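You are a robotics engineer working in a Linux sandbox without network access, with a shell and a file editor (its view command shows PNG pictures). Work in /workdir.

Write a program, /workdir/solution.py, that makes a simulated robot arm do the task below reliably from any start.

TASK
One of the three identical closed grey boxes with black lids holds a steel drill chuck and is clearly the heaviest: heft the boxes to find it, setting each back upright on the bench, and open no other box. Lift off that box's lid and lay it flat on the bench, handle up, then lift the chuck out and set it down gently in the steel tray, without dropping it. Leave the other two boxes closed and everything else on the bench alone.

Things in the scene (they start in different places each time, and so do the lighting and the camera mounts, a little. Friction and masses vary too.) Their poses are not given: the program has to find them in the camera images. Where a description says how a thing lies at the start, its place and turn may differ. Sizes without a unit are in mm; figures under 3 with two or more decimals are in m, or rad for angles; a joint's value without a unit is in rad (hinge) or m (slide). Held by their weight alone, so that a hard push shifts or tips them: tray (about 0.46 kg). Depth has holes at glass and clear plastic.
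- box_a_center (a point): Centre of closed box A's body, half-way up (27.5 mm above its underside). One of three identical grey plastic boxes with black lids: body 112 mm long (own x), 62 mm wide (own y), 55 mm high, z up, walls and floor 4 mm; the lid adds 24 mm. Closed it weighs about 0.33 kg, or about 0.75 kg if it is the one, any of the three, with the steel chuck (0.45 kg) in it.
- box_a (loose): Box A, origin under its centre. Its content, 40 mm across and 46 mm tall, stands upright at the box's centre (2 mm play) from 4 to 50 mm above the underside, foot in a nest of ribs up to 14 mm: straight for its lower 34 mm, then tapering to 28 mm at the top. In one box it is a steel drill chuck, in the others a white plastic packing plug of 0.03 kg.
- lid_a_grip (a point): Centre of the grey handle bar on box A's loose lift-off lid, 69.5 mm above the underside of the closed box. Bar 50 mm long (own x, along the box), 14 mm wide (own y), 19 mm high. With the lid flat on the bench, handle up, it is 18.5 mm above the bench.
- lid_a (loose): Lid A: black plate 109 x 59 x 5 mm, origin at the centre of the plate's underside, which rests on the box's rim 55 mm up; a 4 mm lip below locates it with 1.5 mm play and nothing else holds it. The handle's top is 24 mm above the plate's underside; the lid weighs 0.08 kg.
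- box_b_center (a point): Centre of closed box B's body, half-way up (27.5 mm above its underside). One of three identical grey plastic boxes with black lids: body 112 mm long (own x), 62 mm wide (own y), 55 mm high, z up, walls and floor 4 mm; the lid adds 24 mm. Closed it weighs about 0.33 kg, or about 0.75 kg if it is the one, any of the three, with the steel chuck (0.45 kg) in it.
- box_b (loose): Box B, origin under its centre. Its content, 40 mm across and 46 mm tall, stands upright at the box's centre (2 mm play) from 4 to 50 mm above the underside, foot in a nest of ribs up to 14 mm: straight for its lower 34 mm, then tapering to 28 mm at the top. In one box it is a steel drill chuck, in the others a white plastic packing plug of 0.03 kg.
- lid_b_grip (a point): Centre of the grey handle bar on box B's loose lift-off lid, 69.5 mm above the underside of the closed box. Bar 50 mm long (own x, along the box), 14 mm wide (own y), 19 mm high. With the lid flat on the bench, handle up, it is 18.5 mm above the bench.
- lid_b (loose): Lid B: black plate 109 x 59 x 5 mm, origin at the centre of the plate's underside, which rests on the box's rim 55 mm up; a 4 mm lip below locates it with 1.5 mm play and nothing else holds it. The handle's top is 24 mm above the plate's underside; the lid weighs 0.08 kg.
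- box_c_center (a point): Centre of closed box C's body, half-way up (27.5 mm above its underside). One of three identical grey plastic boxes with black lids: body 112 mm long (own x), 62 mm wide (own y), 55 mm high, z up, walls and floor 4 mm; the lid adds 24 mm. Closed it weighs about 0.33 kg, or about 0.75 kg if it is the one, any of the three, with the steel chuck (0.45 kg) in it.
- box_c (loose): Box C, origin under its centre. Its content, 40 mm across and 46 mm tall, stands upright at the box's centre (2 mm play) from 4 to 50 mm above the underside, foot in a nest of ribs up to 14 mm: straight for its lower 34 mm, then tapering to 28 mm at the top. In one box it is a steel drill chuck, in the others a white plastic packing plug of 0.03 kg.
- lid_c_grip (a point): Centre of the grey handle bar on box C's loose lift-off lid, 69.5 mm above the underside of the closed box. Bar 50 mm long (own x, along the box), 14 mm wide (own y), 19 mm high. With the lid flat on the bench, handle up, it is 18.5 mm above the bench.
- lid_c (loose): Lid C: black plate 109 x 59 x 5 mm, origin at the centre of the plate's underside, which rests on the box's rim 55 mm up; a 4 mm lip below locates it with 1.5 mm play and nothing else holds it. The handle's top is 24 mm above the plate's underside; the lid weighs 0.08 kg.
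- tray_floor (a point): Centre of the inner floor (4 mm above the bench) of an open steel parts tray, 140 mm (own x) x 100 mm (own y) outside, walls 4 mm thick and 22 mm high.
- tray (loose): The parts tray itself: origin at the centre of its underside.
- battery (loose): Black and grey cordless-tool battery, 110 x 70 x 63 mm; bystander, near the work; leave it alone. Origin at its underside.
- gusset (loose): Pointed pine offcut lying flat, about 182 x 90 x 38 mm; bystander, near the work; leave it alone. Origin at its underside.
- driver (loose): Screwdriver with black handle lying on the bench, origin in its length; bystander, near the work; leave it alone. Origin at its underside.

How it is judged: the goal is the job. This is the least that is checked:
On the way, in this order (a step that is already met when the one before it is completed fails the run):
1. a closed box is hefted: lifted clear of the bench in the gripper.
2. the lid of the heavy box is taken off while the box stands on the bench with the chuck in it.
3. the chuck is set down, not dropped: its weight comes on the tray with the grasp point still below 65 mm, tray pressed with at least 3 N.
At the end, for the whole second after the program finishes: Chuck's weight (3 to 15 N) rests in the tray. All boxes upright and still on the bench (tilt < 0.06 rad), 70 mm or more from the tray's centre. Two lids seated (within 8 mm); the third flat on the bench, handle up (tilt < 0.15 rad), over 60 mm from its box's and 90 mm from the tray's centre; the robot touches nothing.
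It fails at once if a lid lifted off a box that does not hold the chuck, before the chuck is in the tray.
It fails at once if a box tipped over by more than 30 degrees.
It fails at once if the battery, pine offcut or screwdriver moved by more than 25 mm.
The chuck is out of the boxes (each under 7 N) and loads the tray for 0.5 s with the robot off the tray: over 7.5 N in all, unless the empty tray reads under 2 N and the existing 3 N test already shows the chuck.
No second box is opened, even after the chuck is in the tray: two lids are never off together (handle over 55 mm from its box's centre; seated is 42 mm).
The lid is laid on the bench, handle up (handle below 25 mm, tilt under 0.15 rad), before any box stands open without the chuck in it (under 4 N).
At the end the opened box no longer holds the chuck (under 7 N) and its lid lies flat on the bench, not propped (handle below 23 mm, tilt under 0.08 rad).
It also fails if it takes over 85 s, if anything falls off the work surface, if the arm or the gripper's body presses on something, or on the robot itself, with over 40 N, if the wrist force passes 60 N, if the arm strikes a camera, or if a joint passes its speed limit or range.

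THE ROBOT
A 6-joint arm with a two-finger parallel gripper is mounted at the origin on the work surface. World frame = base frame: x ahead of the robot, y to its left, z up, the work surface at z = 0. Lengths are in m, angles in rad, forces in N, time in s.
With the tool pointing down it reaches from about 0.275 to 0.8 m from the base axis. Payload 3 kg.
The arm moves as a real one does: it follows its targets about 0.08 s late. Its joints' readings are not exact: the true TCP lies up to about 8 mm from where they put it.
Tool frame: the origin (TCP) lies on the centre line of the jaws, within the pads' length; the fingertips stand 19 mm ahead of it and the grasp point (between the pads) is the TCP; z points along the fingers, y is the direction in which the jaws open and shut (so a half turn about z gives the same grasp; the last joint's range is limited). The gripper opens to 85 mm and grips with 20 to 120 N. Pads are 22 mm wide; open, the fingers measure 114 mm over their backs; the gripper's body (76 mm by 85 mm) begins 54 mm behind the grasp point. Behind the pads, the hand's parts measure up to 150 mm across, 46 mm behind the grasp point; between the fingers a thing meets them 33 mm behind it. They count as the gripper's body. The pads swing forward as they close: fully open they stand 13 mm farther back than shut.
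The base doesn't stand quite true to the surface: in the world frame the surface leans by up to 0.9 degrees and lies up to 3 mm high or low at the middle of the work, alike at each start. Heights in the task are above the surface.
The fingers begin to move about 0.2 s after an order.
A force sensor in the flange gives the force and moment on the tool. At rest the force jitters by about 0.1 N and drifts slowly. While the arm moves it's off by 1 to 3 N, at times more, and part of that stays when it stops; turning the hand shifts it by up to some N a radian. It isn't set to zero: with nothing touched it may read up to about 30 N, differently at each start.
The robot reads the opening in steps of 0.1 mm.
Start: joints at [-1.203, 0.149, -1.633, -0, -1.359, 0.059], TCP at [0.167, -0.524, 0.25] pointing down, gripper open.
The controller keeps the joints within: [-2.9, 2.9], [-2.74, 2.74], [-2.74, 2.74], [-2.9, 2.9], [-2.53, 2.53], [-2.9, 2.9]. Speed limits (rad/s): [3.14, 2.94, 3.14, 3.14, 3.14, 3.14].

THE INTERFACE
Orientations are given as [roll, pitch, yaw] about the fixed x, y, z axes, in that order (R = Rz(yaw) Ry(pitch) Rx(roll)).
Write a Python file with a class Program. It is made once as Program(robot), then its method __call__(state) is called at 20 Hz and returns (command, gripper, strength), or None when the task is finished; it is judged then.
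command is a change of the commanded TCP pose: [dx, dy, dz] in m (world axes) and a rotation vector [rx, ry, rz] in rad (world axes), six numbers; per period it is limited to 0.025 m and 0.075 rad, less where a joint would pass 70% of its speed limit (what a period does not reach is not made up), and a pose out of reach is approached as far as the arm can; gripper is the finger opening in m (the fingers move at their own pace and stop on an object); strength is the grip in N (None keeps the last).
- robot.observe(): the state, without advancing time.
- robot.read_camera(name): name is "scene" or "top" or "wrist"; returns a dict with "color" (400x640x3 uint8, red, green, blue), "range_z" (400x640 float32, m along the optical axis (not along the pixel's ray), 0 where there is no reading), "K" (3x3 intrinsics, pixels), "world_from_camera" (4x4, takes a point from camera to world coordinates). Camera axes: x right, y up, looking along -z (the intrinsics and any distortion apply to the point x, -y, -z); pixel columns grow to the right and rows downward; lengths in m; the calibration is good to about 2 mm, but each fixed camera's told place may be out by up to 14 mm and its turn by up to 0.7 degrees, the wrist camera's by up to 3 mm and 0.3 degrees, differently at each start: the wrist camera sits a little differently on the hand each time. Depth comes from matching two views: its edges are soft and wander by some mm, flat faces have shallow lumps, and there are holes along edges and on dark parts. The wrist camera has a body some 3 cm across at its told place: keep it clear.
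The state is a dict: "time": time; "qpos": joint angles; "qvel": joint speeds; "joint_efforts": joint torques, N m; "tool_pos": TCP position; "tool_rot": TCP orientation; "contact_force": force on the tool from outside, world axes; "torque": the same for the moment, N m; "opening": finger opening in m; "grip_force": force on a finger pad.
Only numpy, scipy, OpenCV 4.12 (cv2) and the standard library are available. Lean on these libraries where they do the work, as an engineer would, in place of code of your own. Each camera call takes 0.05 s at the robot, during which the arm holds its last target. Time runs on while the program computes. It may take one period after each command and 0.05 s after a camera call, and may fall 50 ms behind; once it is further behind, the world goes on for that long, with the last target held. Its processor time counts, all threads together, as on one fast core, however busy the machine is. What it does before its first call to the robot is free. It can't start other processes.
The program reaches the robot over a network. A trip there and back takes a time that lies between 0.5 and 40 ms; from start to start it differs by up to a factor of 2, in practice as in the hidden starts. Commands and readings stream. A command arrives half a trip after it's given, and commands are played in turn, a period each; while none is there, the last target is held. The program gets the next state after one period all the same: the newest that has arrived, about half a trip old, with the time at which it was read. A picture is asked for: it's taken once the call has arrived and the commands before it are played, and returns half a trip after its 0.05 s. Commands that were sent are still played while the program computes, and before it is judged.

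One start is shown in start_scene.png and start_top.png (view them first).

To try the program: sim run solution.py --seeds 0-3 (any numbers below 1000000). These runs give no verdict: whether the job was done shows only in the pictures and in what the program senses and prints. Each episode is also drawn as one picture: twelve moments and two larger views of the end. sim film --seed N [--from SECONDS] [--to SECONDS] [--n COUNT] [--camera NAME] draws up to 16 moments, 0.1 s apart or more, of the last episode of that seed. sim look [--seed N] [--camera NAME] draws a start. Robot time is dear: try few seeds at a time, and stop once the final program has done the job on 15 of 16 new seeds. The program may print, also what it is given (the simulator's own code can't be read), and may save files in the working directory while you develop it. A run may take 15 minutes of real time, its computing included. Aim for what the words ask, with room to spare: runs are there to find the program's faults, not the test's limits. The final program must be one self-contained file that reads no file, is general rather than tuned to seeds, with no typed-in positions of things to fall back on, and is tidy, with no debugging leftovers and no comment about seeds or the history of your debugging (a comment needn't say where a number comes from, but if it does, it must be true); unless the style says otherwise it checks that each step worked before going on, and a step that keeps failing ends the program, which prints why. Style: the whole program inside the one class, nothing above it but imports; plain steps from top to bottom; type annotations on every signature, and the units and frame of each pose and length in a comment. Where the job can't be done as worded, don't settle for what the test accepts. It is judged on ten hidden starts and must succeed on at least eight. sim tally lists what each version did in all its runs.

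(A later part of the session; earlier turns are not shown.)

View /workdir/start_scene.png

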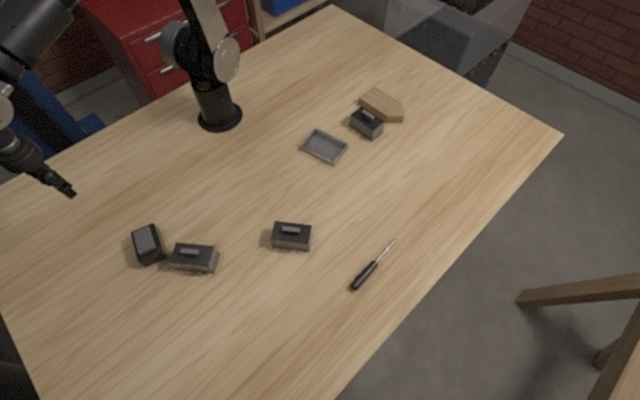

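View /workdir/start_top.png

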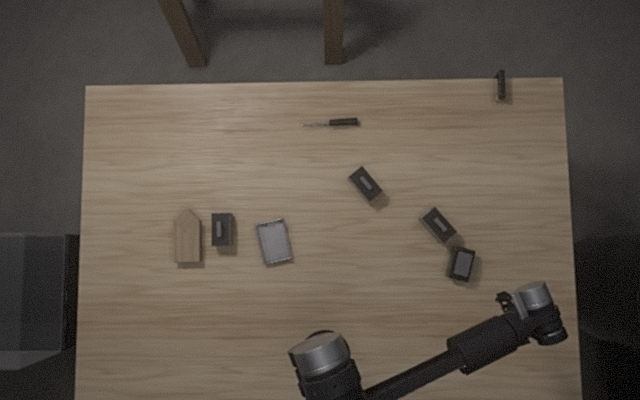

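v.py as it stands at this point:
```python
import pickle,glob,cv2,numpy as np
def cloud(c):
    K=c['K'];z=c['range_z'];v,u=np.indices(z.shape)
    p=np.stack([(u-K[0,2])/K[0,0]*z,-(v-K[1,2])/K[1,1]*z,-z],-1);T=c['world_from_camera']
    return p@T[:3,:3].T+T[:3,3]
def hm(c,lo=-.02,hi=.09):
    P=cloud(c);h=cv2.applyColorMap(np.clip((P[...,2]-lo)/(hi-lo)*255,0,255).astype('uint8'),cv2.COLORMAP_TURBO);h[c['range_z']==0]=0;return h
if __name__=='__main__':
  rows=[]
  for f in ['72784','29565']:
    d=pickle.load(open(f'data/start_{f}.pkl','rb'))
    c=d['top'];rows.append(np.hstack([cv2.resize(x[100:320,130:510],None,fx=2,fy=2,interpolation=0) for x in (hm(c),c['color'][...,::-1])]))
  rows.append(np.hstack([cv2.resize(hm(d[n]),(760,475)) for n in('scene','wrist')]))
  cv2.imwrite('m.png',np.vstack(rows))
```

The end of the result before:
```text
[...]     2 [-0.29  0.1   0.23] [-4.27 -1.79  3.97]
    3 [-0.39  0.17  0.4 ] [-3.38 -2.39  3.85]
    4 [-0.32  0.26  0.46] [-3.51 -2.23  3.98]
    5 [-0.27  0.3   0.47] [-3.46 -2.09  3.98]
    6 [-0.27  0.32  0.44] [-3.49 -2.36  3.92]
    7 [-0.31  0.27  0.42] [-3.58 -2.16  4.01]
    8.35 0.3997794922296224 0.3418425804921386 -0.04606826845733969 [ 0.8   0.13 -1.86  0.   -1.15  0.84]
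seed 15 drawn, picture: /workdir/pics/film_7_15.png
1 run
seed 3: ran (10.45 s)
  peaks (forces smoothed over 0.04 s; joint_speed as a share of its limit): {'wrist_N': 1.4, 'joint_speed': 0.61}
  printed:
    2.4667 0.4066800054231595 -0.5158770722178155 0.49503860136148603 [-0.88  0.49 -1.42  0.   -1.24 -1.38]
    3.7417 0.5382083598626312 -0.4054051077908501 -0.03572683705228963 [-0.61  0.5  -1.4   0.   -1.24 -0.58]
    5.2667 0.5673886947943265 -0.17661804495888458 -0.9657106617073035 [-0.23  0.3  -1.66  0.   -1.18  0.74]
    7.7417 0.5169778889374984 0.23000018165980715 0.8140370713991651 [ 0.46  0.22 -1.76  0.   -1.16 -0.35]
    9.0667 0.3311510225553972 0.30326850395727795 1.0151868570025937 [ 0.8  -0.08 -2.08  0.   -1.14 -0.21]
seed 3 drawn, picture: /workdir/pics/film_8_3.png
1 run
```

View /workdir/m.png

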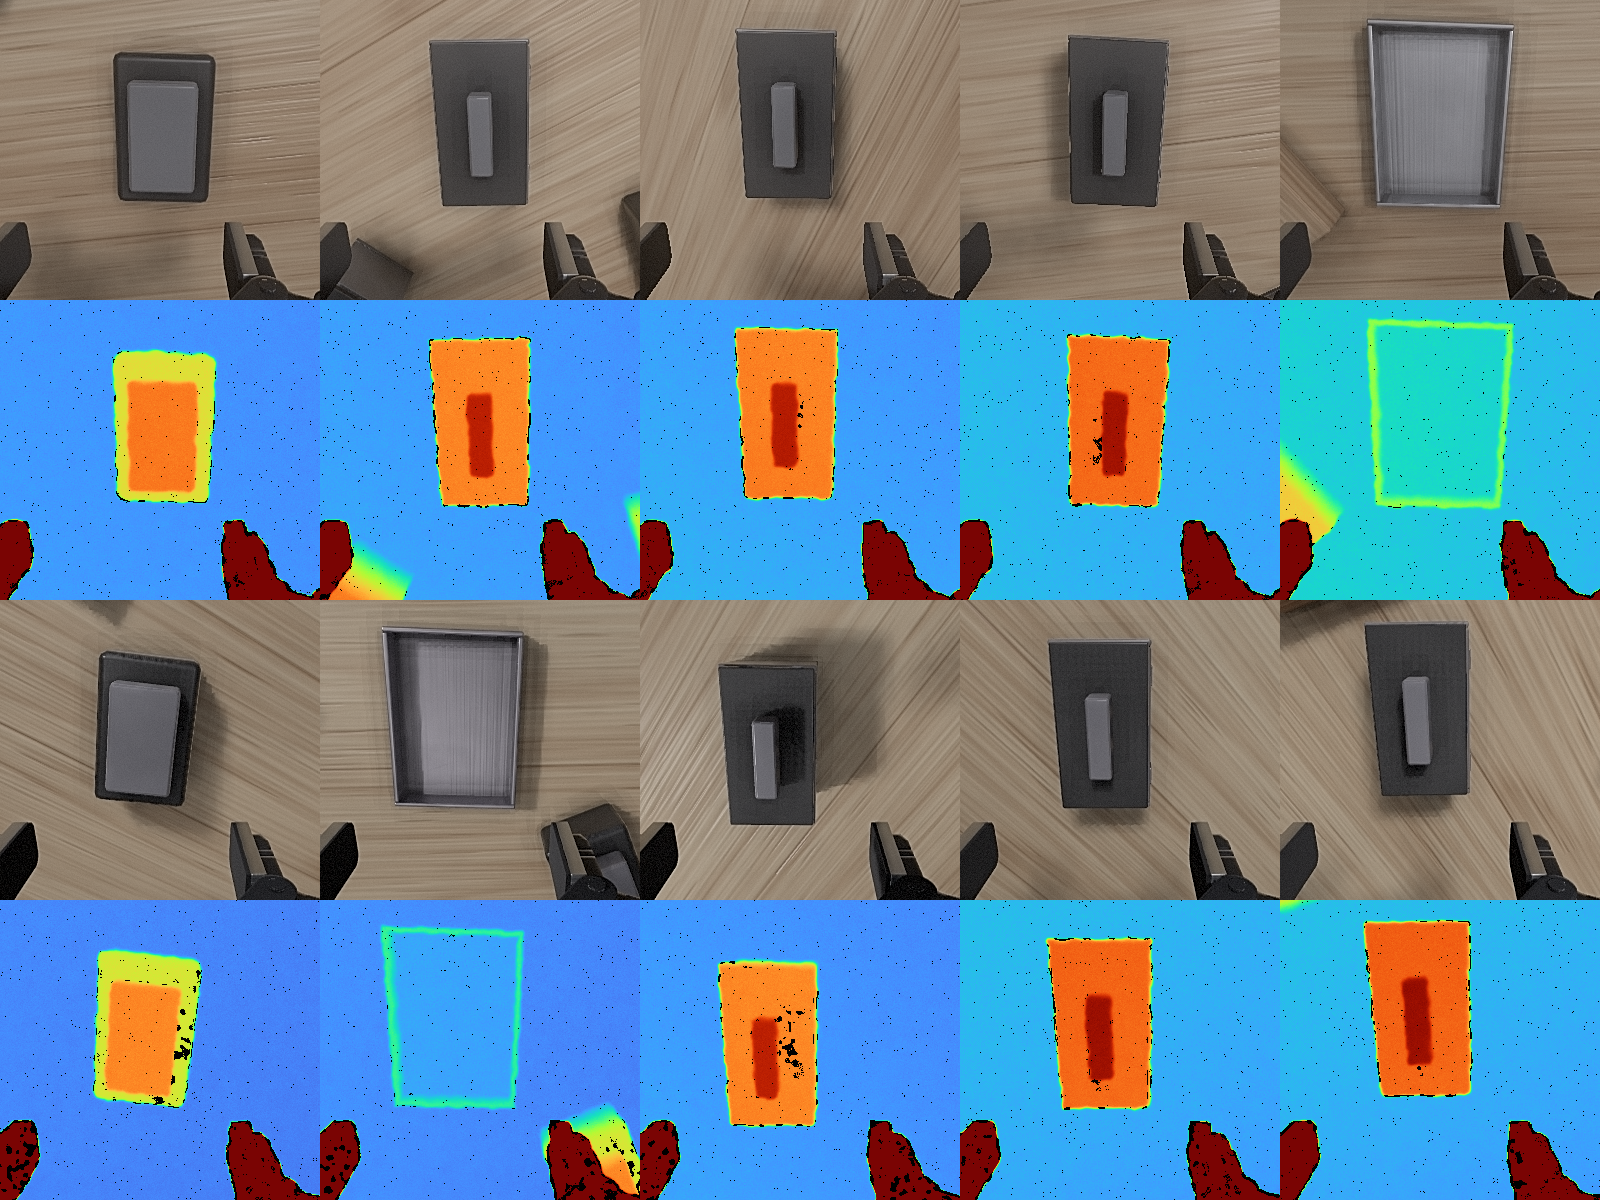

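```bash
cd /workdir; python3 -c "
from v import *
from scipy.spatial.transform import Rotation as R
for f in sorted(glob.glob('data/start*')):
    d=pickle.load(open(f,'rb'));c=d['wrist'];st=d['st']
    P=(cloud(c)-st['tool_pos'])@R.from_euler('xyz',st['tool_rot']).as_matrix()
    z=c['range_z'];m=(z>0)&(z<.17);m=cv2.erode(cv2.morphologyEx(m.astype('u1'),cv2.MORPH_CLOSE,np.ones((5,5))),np.ones((7,7)))>0;m&=z>0
    p=P[m]*1e3;o=[]
    for s in(-1,1):
        q=p[(p[:,1]*s>20)&(p[:,2]>-15)&(p[:,0]>0)];o+=[np.percentile(q[:,2],98),np.percentile(q[:,1]*s,10),np.percentile(q[:,0],80)]
    print(np.round(o,1))
"
```

```text
[ 1.2 42.3 10.9 -2.7 43.2 11. ]
[ 2.9 41.8 11.5 -0.4 43.2 11.8]
[ 2.2 40.9 13.6 -1.  43.5 13.1]
[ 1.1 41.3  9.2 -1.8 43.5  9.3]
[-1.4 44.1 10.1 -2.7 41.  10.3]
[-0.9 41.1 11.  -4.3 44.2 11.3]
```

```bash
cd /workdir; cat > solution.py <<'E'
from collections.abc import Generator, Sequence
from typing import Any

import cv2
import numpy as np


class Program:
    """Heft three boxes, open the heaviest and move its chuck into the tray.

    Lengths are in m, angles in rad, forces in N, time in s. The tool always points down.
    A *pose* is [x, y, z, yaw] in the world frame. For the tool it is the TCP and the heading
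    of the tool's x axis (the jaws close across it). For a thing it is the spot on the bench
    under its centre and the heading of its long side. A *height* is measured from the bench.
    """

    Command = tuple[np.ndarray, float, float]
    Steps = Generator[Command, None, Any]
    Outline = Sequence[tuple[float, float, float]]

    PERIOD = 0.05  # s
    TRIES = 3

    # Things seen from above: nested rectangles (length m, width m, value), outermost first.
    BOX = ((0.112, 0.062, 1.0),)
    OPEN_BOX = ((0.112, 0.062, 1.0), (0.104, 0.054, 0.0), (0.030, 0.030, 1.0))
    HANDLE = ((0.050, 0.014, 1.0),)
    TRAY = ((0.140, 0.100, 1.0),)
    TRAY_RIM = ((0.140, 0.100, 1.0), (0.132, 0.092, 0.0))

    # Heights of things (m).
    BOX_RIM = 0.055
    LID_TOP = 0.060
    HANDLE_TOP = 0.079
    LID_DROP = 0.051  # how much lower a lid lies on the bench than on its box
    CHUCK_TOP = 0.050  # the same in the box and in the tray: both floors are 4 mm thick
    TRAY_TOP = 0.022

    # Heights of the TCP (m).
    TRAVEL = 0.150
    BOX_GRASP = 0.048
    LID_GRASP = 0.084
    CHUCK_GRASP = 0.040

    # Finger openings (m).
    WIDE = 0.085
    LID_OPENING = 0.045
    CHUCK_OPENING = 0.056  # leaves as much room to the chuck as to the box's end walls

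    def __init__(self, robot: Any) -> None:
        self.robot = robot
        self.state: dict[str, Any] = {}
        self.tool = np.zeros(4)  # commanded tool pose
        self.opening = self.WIDE  # commanded finger opening, m
        self.strength = 40.0  # commanded grip, N
        self.steps = self.do_job()

    def __call__(self, state: dict[str, Any]) -> Command | None:
        self.state = state
        try:
            return next(self.steps, None)
        except RuntimeError as reason:
            print(f"Stopped at {state['time']:.1f} s: {reason}")
            return None

    # ------------------------------------------------------------------ the job

    def do_job(self) -> Steps:
        self.tool = np.append(self.state["tool_pos"], self.state["tool_rot"][2])
        candidates, rough_tray, free_spots = self.survey()

        # 1. Heft the boxes.
        boxes, weights = [], []
        for candidate in candidates:
            box = yield from self.find_closed_box(candidate)
            if box is not None:
                box, weight = yield from self.heft(box)
                boxes.append(box)
                weights.append(weight)
            if len(boxes) == 3:
                break
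        self.require(len(boxes) == 3, f"found only {len(boxes)} of the three boxes")
        box = yield from self.choose_heavy(boxes, weights)

        # 2. Find where the chuck and the lid will go.
        tray = yield from self.find_tray(rough_tray)
        lid_spot = yield from self.find_lid_spot(box, free_spots)

        # 3. Open the heavy box and move the chuck.
        yield from self.take_lid(box)
        yield from self.lay_lid(lid_spot)
        yield from self.take_chuck(box)
        yield from self.set_chuck_down(tray)
        print(f"Done at {self.state['time']:.1f} s: the chuck stands in the tray.")

    def find_closed_box(self, guess: np.ndarray) -> Steps:
        """Return the pose of the closed, upright box near the pose `guess`, or None."""
        view = yield from self.look_at(guess)
        box, score = self.locate(view, guess, self.BOX, self.LID_TOP, 0.020)
        handle = self.height_at(view, box, 0.040, 0.008, self.HANDLE_TOP)
        print(f"DBG box {box.round(4)} score {score:.2f} handle {handle:.4f}")
        return box if score > 0.7 and abs(handle - self.HANDLE_TOP) < 0.006 else None

    def heft(self, box: np.ndarray) -> Steps:
        """Lift the box, weigh it and set it back. Return its new pose and its weight (N)."""
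        for _ in range(self.TRIES):
            grasp = self.grasp_pose(box, self.BOX_GRASP)
            if (yield from self.reach_down(grasp, self.WIDE, 0.040)):
                empty = yield from self.weigh()
                if (yield from self.grip(0.062, 70.0)):
                    break
            yield from self.let_go(self.WIDE)
            box = yield from self.find_closed_box(box)
            self.require(box is not None, "lost a box while reaching for it")
        else:
            raise RuntimeError("could not grip a box")

        # Come to rest moving down, as for the empty reading, so the sensor's error is alike.
        yield from self.move(self.shifted(grasp, up=0.022), speed=0.08)
        yield from self.move(self.shifted(grasp, up=0.012), speed=0.04)
        weight = empty - (yield from self.weigh())
        self.require(self.holds(0.062), "a box slipped out of the fingers")
        yield from self.touch_down(grasp, max(weight, 3.0))
        yield from self.let_go(self.WIDE)

        seen = yield from self.find_closed_box(box)
        self.require(seen is not None, "a box is not upright and closed after hefting")
        print(f"Box at x {seen[0]:.3f}, y {seen[1]:.3f} m weighs {weight:.1f} N.")
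        print("DBG off", (self.axes(grasp) @ (seen - grasp)[:2] * 1e3).round(1), seen[3] - grasp[3])
        # The jaws have centred the box, so across it they know its place better than the camera.
        along = self.axes(grasp)[0] @ (seen - grasp)[:2]
        return self.shifted(np.array([*grasp[:2], seen[2], grasp[3]]), ahead=along), weight

    def choose_heavy(self, boxes: list[np.ndarray], weights: list[float]) -> Steps:
        """Return the pose of the clearly heaviest box, hefting again if two are close."""
        second, first = np.argsort(weights)[-2:]
        if weights[first] - weights[second] < 2.0:
            for i in (first, second):
                boxes[i], weight = yield from self.heft(boxes[i])
                weights[i] = (weights[i] + weight) / 2
            second, first = np.argsort(weights)[-2:]
        self.require(weights[first] - weights[second] > 1.5, "no box is clearly the heaviest")
        return boxes[first]

    def find_tray(self, guess: np.ndarray) -> Steps:
        """Return the pose of the tray, which is near the pose `guess`."""
        for _ in range(self.TRIES):
            view = yield from self.look_at(guess)
            guess, score = self.locate(view, guess, self.TRAY_RIM, self.TRAY_TOP, 0.012)
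            print(f"DBG tray {guess.round(4)} score {score:.2f}")
            if score > 0.5:
                return guess
        raise RuntimeError("could not find the tray's rim")

    def find_lid_spot(self, box: np.ndarray, spots: np.ndarray) -> Steps:
        """Return a pose for the lid on bare bench near its box; `spots` are rows of world x, y."""
        for _ in range(self.TRIES):
            self.require(len(spots) > 0, "there is no room for the lid")
            nearest = spots[np.argmin(np.linalg.norm(spots - box[:2], axis=1))]
            spot = np.append(nearest, box[2:])
            view = yield from self.look_at(spot)
            spot[2] = view["bench"] @ [*nearest, 1.0]
            heights = self.patch(view, spot, 0.140, 0.100, 0.0)
            print(f"DBG spot {spot.round(4)} {np.mean(np.abs(heights) > 0.004):.3f}")
            if np.mean(np.abs(heights) > 0.004) < 0.005:
                return spot
            spots = spots[np.linalg.norm(spots - nearest, axis=1) > 0.040]
        raise RuntimeError("found no bare spot for the lid")

    def take_lid(self, box: np.ndarray) -> Steps:
        """Grip the lid by its handle and lift it straight off the box."""
        for _ in range(self.TRIES):
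            grasp = self.grasp_pose(box, self.LID_GRASP)
            yield from self.move(self.grasp_pose(box, self.TRAVEL))
            if (yield from self.reach_down(grasp, self.LID_OPENING, 0.025)):
                if (yield from self.grip(0.014, 40.0)):
                    yield from self.move(self.shifted(grasp, up=0.012), speed=0.04)
                    yield from self.move(self.grasp_pose(box, self.TRAVEL), speed=0.2)
                    self.require(self.holds(0.014), "the lid slipped out of the fingers")
                    return
            yield from self.let_go(self.LID_OPENING)
            box = yield from self.find_closed_box(box)
            self.require(box is not None, "lost the heavy box while reaching for its lid")
        raise RuntimeError("could not grip the lid's handle")

    def lay_lid(self, spot: np.ndarray) -> Steps:
        """Lay the held lid on the bench at the pose `spot` and see that it lies flat."""
        yield from self.move(self.grasp_pose(spot, self.TRAVEL))
        yield from self.touch_down(self.grasp_pose(spot, self.LID_GRASP - self.LID_DROP), 3.0)
        yield from self.let_go(self.LID_OPENING)
        view = yield from self.look_at(spot)
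        top = self.HANDLE_TOP - self.LID_DROP
        lid, _ = self.locate(view, spot, self.HANDLE, top, 0.012)
        handle = self.height_at(view, lid, 0.040, 0.008, top)
        print(f"DBG lid {lid.round(4)} {_:.2f} handle {handle:.4f}")
        self.require(abs(handle - top) < 0.004, "the lid does not lie flat, handle up")

    def take_chuck(self, box: np.ndarray) -> Steps:
        """Grip the chuck with the jaws along the box, where there is room, and lift it out."""
        for _ in range(self.TRIES):
            view = yield from self.look_at(self.crosswise(box))
            seen, score = self.locate(view, box, self.OPEN_BOX, self.BOX_RIM, 0.020)
            print(f"DBG open {seen.round(4)} score {score:.2f}", (self.axes(box) @ (seen - box)[:2] * 1e3).round(1), seen[3] - box[3])
            if score < 0.4:
                continue
            box = (box + seen) / 2
            grasp = self.grasp_pose(self.crosswise(box), self.CHUCK_GRASP)
            if (yield from self.reach_down(grasp, self.CHUCK_OPENING, 0.040)):
                empty = yield from self.weigh()
                if (yield from self.grip(0.040, 70.0)):
                    break
            yield from self.let_go(self.CHUCK_OPENING)
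        else:
            raise RuntimeError("could not grip the chuck")

        yield from self.move(self.shifted(grasp, up=0.020), speed=0.04)
        yield from self.move(self.shifted(grasp, up=self.TRAVEL - self.CHUCK_GRASP), speed=0.15)
        weight = empty - (yield from self.weigh())
        print(f"The thing from the box weighs {weight:.1f} N.")
        self.require(self.holds(0.040), "the chuck slipped out of the fingers")

    def set_chuck_down(self, tray: np.ndarray) -> Steps:
        """Stand the held chuck in the middle of the tray and see that it is there."""
        grasp = self.grasp_pose(self.crosswise(tray), self.CHUCK_GRASP)
        yield from self.move(self.shifted(grasp, up=self.TRAVEL - self.CHUCK_GRASP))
        yield from self.touch_down(grasp, 4.5)
        yield from self.let_go(self.CHUCK_OPENING)
        view = yield from self.look_at(self.crosswise(tray))
        top = self.height_at(view, tray, 0.024, 0.024, self.CHUCK_TOP)
        print(f"DBG chuck top {top:.4f}")
        self.require(abs(top - self.CHUCK_TOP) < 0.015, "the chuck is not standing in the tray")

    @staticmethod
    def require(condition: bool, reason: str) -> None:
        if not condition:
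            raise RuntimeError(reason)

    # ------------------------------------------------------------------ poses

    @staticmethod
    def axes(pose: np.ndarray) -> np.ndarray:
        """Rows: the world x, y directions along the pose's heading and to the left of it."""
        cos, sin = np.cos(pose[3]), np.sin(pose[3])
        return np.array([[cos, sin], [-sin, cos]])

    def shifted(self, pose: np.ndarray, ahead: float = 0.0, up: float = 0.0) -> np.ndarray:
        """The pose moved `ahead` (m) along its heading and `up` (m)."""
        return pose + [*(ahead * self.axes(pose)[0]), up, 0.0]

    @staticmethod
    def crosswise(pose: np.ndarray) -> np.ndarray:
        """The pose turned by a quarter turn."""
        return pose + [0.0, 0.0, 0.0, np.pi / 2]

    @staticmethod
    def grasp_pose(thing: np.ndarray, height: float) -> np.ndarray:
        """Tool pose at `height` (m) over a thing, with the last joint nearest mid-range."""
        bearing = np.arctan2(thing[1], thing[0])
        yaw = bearing + (thing[3] - bearing + np.pi / 2) % np.pi - np.pi / 2
        return np.array([thing[0], thing[1], thing[2] + height, yaw])

    # ------------------------------------------------------------------ arm and fingers

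    def command(self, pose: np.ndarray) -> Command:
        """The command that takes the tool to `pose` in one period."""
        change, self.tool = pose - self.tool, pose
        return np.array([*change[:3], 0.0, 0.0, change[3]]), self.opening, self.strength

    def wait(self, seconds: float) -> Steps:
        for _ in range(round(seconds / self.PERIOD)):
            yield self.command(self.tool)

    def move(self, goal: np.ndarray, speed: float = 0.45) -> Steps:
        """Swing smoothly round the base to the tool pose `goal`, at most at `speed` (m/s)."""
        start, end = (np.array([np.hypot(x, y), np.arctan2(y, x), z, yaw])
                      for x, y, z, yaw in (self.tool, goal))
        span = end - start  # radius m, bearing rad, z m, yaw rad
        length = np.linalg.norm([span[0], span[1] * max(start[0], end[0]), span[2]])
        turn = max(abs(span[3]) / 1.4, abs(span[3] - span[1]) / 1.9)  # s at the top turning rate
        duration = max(np.pi / 2 * max(length / speed, turn), 2.0 * np.sqrt(length), self.PERIOD)
        count = int(np.ceil(duration / self.PERIOD))
        for i in range(1, count + 1):
            radius, bearing, z, yaw = start + span * (1 - np.cos(np.pi * i / count)) / 2
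            yield self.command(np.array([radius * np.cos(bearing), radius * np.sin(bearing), z, yaw]))

    def settle(self, tolerance: float) -> Steps:
        """Wait until the TCP rests within `tolerance` (m) of its target."""
        for _ in range(round(2.0 / self.PERIOD)):
            yield self.command(self.tool)
            error = np.linalg.norm(self.state["tool_pos"] - self.tool[:3])
            if error < tolerance and np.abs(self.state["qvel"]).max() < 0.03:
                return
        raise RuntimeError(f"the arm stays {1000 * error:.0f} mm from its target")

    def lower_until(self, z: float, speed: float, force: float) -> Steps:
        """Lower the TCP to world `z` (m) at `speed` (m/s). Return True, and stop there, as soon
        as something pushes up on the tool with `force` (N)."""
        free = yield from self.weigh(0.15)
        count = int(np.ceil((self.tool[2] - z) / (speed * self.PERIOD)))
        for level in [*np.linspace(self.tool[2], z, count + 1)[1:], z, z, z]:
            yield self.command(np.array([*self.tool[:2], level, self.tool[3]]))
            if self.state["contact_force"][2] - free > force:
                yield self.command(np.array([*self.tool[:2], self.state["tool_pos"][2], self.tool[3]]))
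                return True
        return False

    def reach_down(self, grasp: np.ndarray, opening: float, run_in: float) -> Steps:
        """Bring the fingers, at `opening` (m), to the tool pose `grasp`, feeling the way for the
        last `run_in` (m). Return whether they got there without meeting anything."""
        self.opening = opening
        yield from self.move(self.shifted(grasp, up=max(run_in, 0.105 - grasp[2] + 0.0)))
        yield from self.settle(0.002)
        yield from self.wait_for_fingers()
        return not (yield from self.lower_until(grasp[2], 0.05, 8.0))

    def touch_down(self, rest: np.ndarray, force: float) -> Steps:
        """Lower the held thing until it is borne with `force` (N), near the tool pose `rest`."""
        yield from self.move(self.shifted(rest, up=0.008), speed=0.2)
        yield from self.settle(0.002)
        touched = yield from self.lower_until(rest[2] - 0.010, 0.012, force)
        print(f"DBG touch {1e3 * (self.tool[2] - rest[2]):.1f} t {self.state['time']:.1f}")
        self.require(touched, "felt no support under the held thing, so did not let go")

    def weigh(self, seconds: float = 0.4) -> Steps:
        """Return the mean upward force on the tool (N, not zeroed) over `seconds`."""
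        yield from self.settle(0.003)
        readings = []
        for _ in range(round(seconds / self.PERIOD)):
            yield self.command(self.tool)
            readings.append(self.state["contact_force"][2])
        return float(np.mean(readings))

    def wait_for_fingers(self) -> Steps:
        """Wait until the fingers have reached their opening or have stopped on something."""
        openings = [self.state["opening"]]
        while abs(openings[-1] - self.opening) > 0.002 and len(openings) < 3.0 / self.PERIOD:
            yield self.command(self.tool)
            openings.append(self.state["opening"])
            if len(openings) > 9 and np.ptp(openings[-4:]) < 0.0003:
                return

    def grip(self, width: float, strength: float) -> Steps:
        """Close with `strength` (N). Return whether a thing of `width` (m) is held."""
        self.opening, self.strength = 0.0, strength
        yield from self.wait_for_fingers()
        print(f"DBG grip {self.state['opening']:.4f} {self.state['grip_force']:.1f} t {self.state['time']:.1f}")
        return self.holds(width)

    def holds(self, width: float) -> bool:
        """Whether the fingers press on a thing of `width` (m)."""
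        return abs(self.state["opening"] - width) < 0.005 and self.state["grip_force"] > 5.0

    def let_go(self, opening: float) -> Steps:
        """Open to `opening` (m) and draw the fingers straight up out of the way."""
        self.opening = opening
        yield from self.wait_for_fingers()
        yield from self.move(self.shifted(self.tool, up=0.060), speed=0.2)

    # ------------------------------------------------------------------ cameras

    def take_view(self, name: str) -> dict[str, Any]:
        """A camera's picture, with "bench" (world z = bench @ [x, y, 1], m) and the "height" (m)
        of each pixel above it."""
        view = self.robot.read_camera(name)
        depth, lens, pose = view["range_z"], view["K"], view["world_from_camera"]
        rows, columns = np.indices(depth.shape, dtype=np.float32)
        rays = np.dstack([(columns - lens[0, 2]) / lens[0, 0], (lens[1, 2] - rows) / lens[1, 1],
                          -np.ones_like(depth)])
        points = (rays * depth[..., None]) @ pose[:3, :3].T + pose[:3, 3]

        sample = points[::5, ::5][(depth[::5, ::5] > 0) & (np.abs(points[::5, ::5, 2]) < 0.05)]
        self.require(len(sample) > 500, f"the {name} camera does not see the bench")
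        design = np.column_stack([sample[:, :2], np.ones(len(sample))])
        bench = np.array([0.0, 0.0, np.median(sample[:, 2])])
        for tolerance in (0.015, 0.008, 0.004, 0.002):
            near = np.abs(design @ bench - sample[:, 2]) < tolerance
            bench = np.linalg.lstsq(design[near], sample[near, 2], rcond=None)[0]

        # Holes in the depth take the mean height of the readings around them.
        valid = (depth > 0).astype(np.float32)
        height = (points[..., 2] - points[..., :2] @ bench[:2] - bench[2]).astype(np.float32) * valid
        around = cv2.GaussianBlur(height, (0, 0), 3) / (cv2.GaussianBlur(valid, (0, 0), 3) + 1e-9)
        return {**view, "bench": bench, "height": np.where(depth > 0, height, around)}

    def look_at(self, thing: np.ndarray) -> Steps:
        """Hover where the wrist camera sees the pose `thing` clear of the fingers; return its view."""
        self.opening = self.WIDE
        yield from self.move(self.shifted(self.grasp_pose(thing, self.TRAVEL), ahead=-0.020))
        yield from self.settle(0.005)
        yield from self.wait_for_fingers()
        return self.take_view("wrist")

    def grid(self, centre: np.ndarray, length: float, width: float, cell: float) -> np.ndarray:
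        """World x, y (m) of square cells about the pose `centre`; columns run along its heading."""
        along, across = (cell * np.arange(-n, n + 1)
                         for n in (round(length / cell / 2), round(width / cell / 2)))
        return centre[:2] + np.dstack(np.meshgrid(along, across)) @ self.axes(centre)

    @staticmethod
    def rectify(view: dict[str, Any], image: np.ndarray, grid: np.ndarray, height: float) -> np.ndarray:
        """Sample an image of the view at a grid of world x, y lying at `height` (m)."""
        lens, pose, bench = view["K"], view["world_from_camera"], view["bench"]
        points = np.dstack([grid, grid @ bench[:2] + bench[2] + height])
        x, y, z = np.moveaxis((points - pose[:3, 3]) @ pose[:3, :3], 2, 0)
        columns, rows = lens[0, 2] - lens[0, 0] * x / z, lens[1, 2] + lens[1, 1] * y / z
        return cv2.remap(image, columns.astype(np.float32), rows.astype(np.float32),
                         cv2.INTER_LINEAR, borderMode=cv2.BORDER_REPLICATE)

    def patch(self, view: dict[str, Any], pose: np.ndarray, length: float, width: float,
              height: float) -> np.ndarray:
        """Heights (m) seen through a `length` by `width` (m) window at `height` (m) over `pose`."""
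        return self.rectify(view, view["height"], self.grid(pose, length, width, 0.001), height)

    def height_at(self, view: dict[str, Any], pose: np.ndarray, length: float, width: float,
                  height: float) -> float:
        """The median of a patch (m)."""
        return float(np.median(self.patch(view, pose, length, width, height)))

    def match(self, image: np.ndarray, cell: float, outline: Outline,
              turns: np.ndarray) -> tuple[np.ndarray, np.ndarray]:
        """For each `cell` (m) of a rectified image: the best correlation with the outline centred
        there, and the turn (rad from the image's x axis) that gives it."""
        margin = 0.008  # m of surroundings taken into the match
        side = np.hypot(*outline[0][:2]) + 2 * margin
        scores = []
        for turn in turns:
            cells = self.grid(np.zeros(4), side, side, cell) @ self.axes(np.array([0, 0, 0, turn])).T
            along, across = np.abs(np.moveaxis(cells, 2, 0)).astype(np.float32)
            inside = [np.clip(np.minimum(length / 2 - along, width / 2 - across) / cell + 0.5, 0, 1)
                      for length, width, _ in outline]
            shape = np.zeros_like(along)
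            for share, (_, _, value) in zip(inside, outline):
                shape += share * (value - shape)
            window = ((along < outline[0][0] / 2 + margin) & (across < outline[0][1] / 2 + margin))
            window = window.astype(np.float32)
            count = window.sum()
            shape = (shape - (shape * window).sum() / count) * window
            total, squares = (cv2.filter2D(layer, -1, window) for layer in (image, image * image))
            spread = np.sqrt(np.maximum(squares - total * total / count, 0) + 0.002 * count)
            scores.append(cv2.filter2D(image, -1, shape) / (spread * np.linalg.norm(shape)))
        return np.max(scores, axis=0), turns[np.argmax(scores, axis=0)]

    def locate(self, view: dict[str, Any], guess: np.ndarray, outline: Outline, top: float,
               relief: float) -> tuple[np.ndarray, float]:
        """Fit an outline, whose height is `top` (m), to the upper `relief` (m) of what is seen
        near the pose `guess`. Return the thing's pose and the fit's correlation."""
        raised = np.clip((view["height"] - top) / relief + 1, 0, 1)
        pose = guess
        # Coarse, then fine: cell size (m), reach of the search (m) and of its turns (rad).
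        for cell, reach, turn in ((0.003, 0.045, 0.30), (0.001, 0.005, 0.05)):
            length, width = np.add(outline[0][:2], 2 * reach + 0.040)
            grid = self.grid(pose, length, width, cell)
            image = self.rectify(view, raised, grid, top)
            scores, turns = self.match(image, cell, outline, np.linspace(-turn, turn, 11))
            scores[np.linalg.norm(grid - pose[:2], axis=2) > reach] = -1
            best = np.unravel_index(np.argmax(scores), scores.shape)
            pose = np.array([*grid[best], view["bench"] @ [*grid[best], 1.0], pose[3] + turns[best]])
        return pose, float(scores[best])

    def survey(self) -> tuple[list[np.ndarray], np.ndarray, np.ndarray]:
        """From the top camera: rough poses of the likely boxes in the order to visit them, a rough
        pose of the tray, and rows of world x, y (m) with room for the lid."""
        view = self.take_view("top")
        cell = 0.004  # m
        grid = self.grid(np.array([0.5, 0.0, 0.0, 0.0]), 0.9, 1.5, cell)  # the bench ahead of the base
        radius = np.linalg.norm(grid, axis=2)
        in_reach = (radius > 0.275) & (radius < 0.8)
        turns = np.linspace(0, np.pi, 18, endpoint=False)
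        height = cv2.medianBlur(view["height"], 3)
        colour = cv2.GaussianBlur(view["color"].astype(np.float32), (0, 0), 0.7)
        warmth = (colour[..., 0] - colour[..., 2]) / (colour.sum(axis=2) + 15)
        wood = np.median(warmth[np.abs(height) < 0.010])
        grey = np.clip(1 - warmth / wood, 0, 1)

        def best_pose(scores: np.ndarray, yaws: np.ndarray) -> np.ndarray:
            best = np.unravel_index(np.argmax(np.where(in_reach, scores, -1)), scores.shape)
            return np.array([*grid[best], 0.0, yaws[best]])

        # The tray is the large, low, grey rectangle.
        flat_grey = self.rectify(view, grey * (np.abs(height) < 0.035), grid, self.TRAY_TOP / 2)
        tray = best_pose(*self.match(flat_grey, cell, self.TRAY, turns))

        # Four things have a box's height and outline; the battery is the one without a handle.
        tall = np.clip((height - 0.030) / 0.025, 0, 1) * (height < 0.110)
        scores, yaws = self.match(self.rectify(view, tall, grid, self.LID_TOP), cell, self.BOX, turns)
        things, handles = [], []
        for _ in range(4):
            thing = best_pose(scores, yaws)
            print("DBG top", thing.round(3), scores[in_reach].max().round(2), end=" ")
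            scores[np.linalg.norm(grid - thing[:2], axis=2) < 0.065] = -1
            close_up = self.grid(thing, 0.100, 0.060, 0.002)
            shade = self.rectify(view, np.log(colour[..., 1] + 1), close_up, self.HANDLE_TOP)
            fit, _ = self.match(shade - shade.mean(), 0.002, self.HANDLE, np.array([-0.1, 0.0, 0.1]))
            things.append(thing)
            handles.append(fit[np.linalg.norm(close_up - thing[:2], axis=2) < 0.012].max())
            print(handles[-1].round(2))
        unlikely = things.pop(int(np.argmin(handles)))
        things.sort(key=lambda thing: np.arctan2(thing[1], thing[0]))

        # The lid and the hand need bare wood all round.
        bare = (np.abs(cv2.blur(height, (3, 3))) < 0.018) & (grey < 0.45)
        bare = self.rectify(view, bare.astype(np.float32), grid, self.TRAY_TOP) > 0.5
        room = cell * cv2.distanceTransform(bare.astype(np.uint8), cv2.DIST_L2, 5)
        free = (room > 0.105) & (radius > 0.34) & (radius < 0.70) & (grid[..., 0] > 0.15)
        return [*things, unlikely], tray, grid[free]
E
cat > off.py <<'E'
import pickle,glob,time,cv2,numpy as np,sys
from solution import Program
class R:
    def read_camera(s,n): return dict(s.c)
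r=R();p=Program(r);ims=[]
for f in sorted(glob.glob('data/start*')):
    r.c=pickle.load(open(f,'rb'))['top'];t=time.process_time();c,tr,fr=p.survey();print('time',time.process_time()-t,tr)
    im=r.c['color'][...,::-1].copy();T=r.c['world_from_camera'];K=r.c['K']
    def px(xy):
        q=(np.array([*xy,.03])-T[:3,3])@T[:3,:3];return int(K[0,2]-K[0,0]*q[0]/q[2]),int(K[1,2]+K[1,1]*q[1]/q[2])
    for q in fr[::3]: cv2.circle(im,px(q),0,(0,200,0))
    for q,col in zip([*c,tr],[(0,0,255)]*3+[(255,0,255),(255,0,0)]): cv2.line(im,px(p.shifted(q,.05)[:2]),px(p.shifted(q,-.05)[:2]),col)
    ims.append(im[60:380,60:580])
cv2.imwrite('m.png',np.vstack([np.hstack(ims[:3]),np.hstack(ims[3:6])]))
for f in glob.glob('data/w_*'):
    for c,st,(x,y,a,mn) in pickle.load(open(f,'rb')):
        r.c=c;t=time.process_time();v=p.take_view('w');g=np.array([x,y,0,a])
        b,s=p.locate(v,g,*((p.BOX,.06,.02) if mn==300 else (p.TRAY_RIM,.022,.012)))
        print((b-g).round(4),round(s,2),round(p.height_at(v,b,.04,.008,.079),4),v['bench'].round(4),round(time.process_time()-t,3))
E
python3 off.py
```

View /workdir/m.png

```text
DBG top [0.332 0.304 0.    1.047] 0.86 0.87
DBG top [0.516 0.228 0.    0.873] 0.85 0.88
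DBG top [ 0.568 -0.176  0.     2.094] 0.82 0.86
DBG top [ 0.404 -0.516  0.     0.349] 0.73 0.45
time 0.8327689140000001 [ 0.54  -0.404  0.     0.   ]
DBG top [ 0.54  -0.292  0.     2.793] 0.91 0.88
DBG top [0.48  0.128 0.    0.349] 0.87 0.89
DBG top [0.54  0.256 0.    2.967] 0.81 0.88
DBG top [0.36  0.5   0.    2.967] 0.76 0.46
time 0.805118987 [ 0.4        -0.116       0.          2.96705973]
DBG top [0.536 0.228 0.    2.967] 0.89 0.81
DBG top [0.456 0.384 0.    0.   ] 0.86 0.68
DBG top [ 0.556 -0.148  0.     0.   ] 0.85 0.86
DBG top [ 0.372 -0.46   0.     0.349] 0.79 0.48
time 0.835589905 [0.424     0.084     0.        2.7925268]
DBG top [0.372 0.22  0.    0.524] 0.94 0.83
DBG top [0.512 0.124 0.    2.967] 0.89 0.85
DBG top [ 0.624 -0.028  0.     0.524] 0.82 0.85
DBG top [ 0.4   -0.472  0.     0.175] 0.75 0.45
time 0.829226099 [ 0.492      -0.172       0.          0.34906585]
DBG top [ 0.572 -0.308  0.     0.175] 0.86 0.9
DBG top [ 0.588 -0.152  0.     2.967] 0.86 0.87
DBG top [0.636 0.004 0.    2.967] 0.77 0.9
DBG top [ 0.312 -0.404  0.     2.967] 0.74 0.47
time 0.8329979509999998 [0.576 0.284 0.    0.   ]
DBG top [0.392 0.26  0.    0.873] 0.9 0.87
DBG top [0.668 0.008 0.    0.524] 0.86 0.87
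DBG top [0.56  0.124 0.    0.698] 0.78 0.89
DBG top [ 0.42  -0.432  0.     2.793] 0.76 0.5
time 0.8275918959999995 [ 0.44       -0.296       0.          0.34906585]
[ 0.0067 -0.0117  0.001  -0.02  ] 0.61 0.0629 [-0.0022  0.0072  0.0051] 0.13
[ 0.0048 -0.0119  0.0021  0.    ] 0.88 0.079 [0.0009 0.0107 0.0056] 0.129
[ 0.0062 -0.0147  0.003  -0.02  ] 0.9 0.079 [0.0049 0.0144 0.0032] 0.126
[ 0.0103 -0.0064  0.0059 -0.06  ] 0.89 0.079 [0.0012 0.0143 0.0053] 0.126
[ 0.0068 -0.0054  0.0098 -0.03  ] 0.79 0.0038 [-0.0012  0.0201  0.0035] 0.168
[-0.0008  0.0037 -0.0016 -0.11  ] 0.63 0.0634 [0.     0.0061 0.0016] 0.139
[ 0.0055  0.0148 -0.0004 -0.03  ] 0.85 0.0041 [0.0027 0.0087 0.0015] 0.169
[ 0.0076  0.0101  0.0014 -0.02  ] 0.94 0.0795 [ 0.006   0.0118 -0.0001] 0.131
[0.0047 0.0093 0.0062 0.    ] 0.91 0.0795 [0.0023 0.0161 0.0011] 0.127
[0.0072 0.0191 0.0067 0.    ] 0.92 0.0796 [0.0006 0.0182 0.0007] 0.127
```

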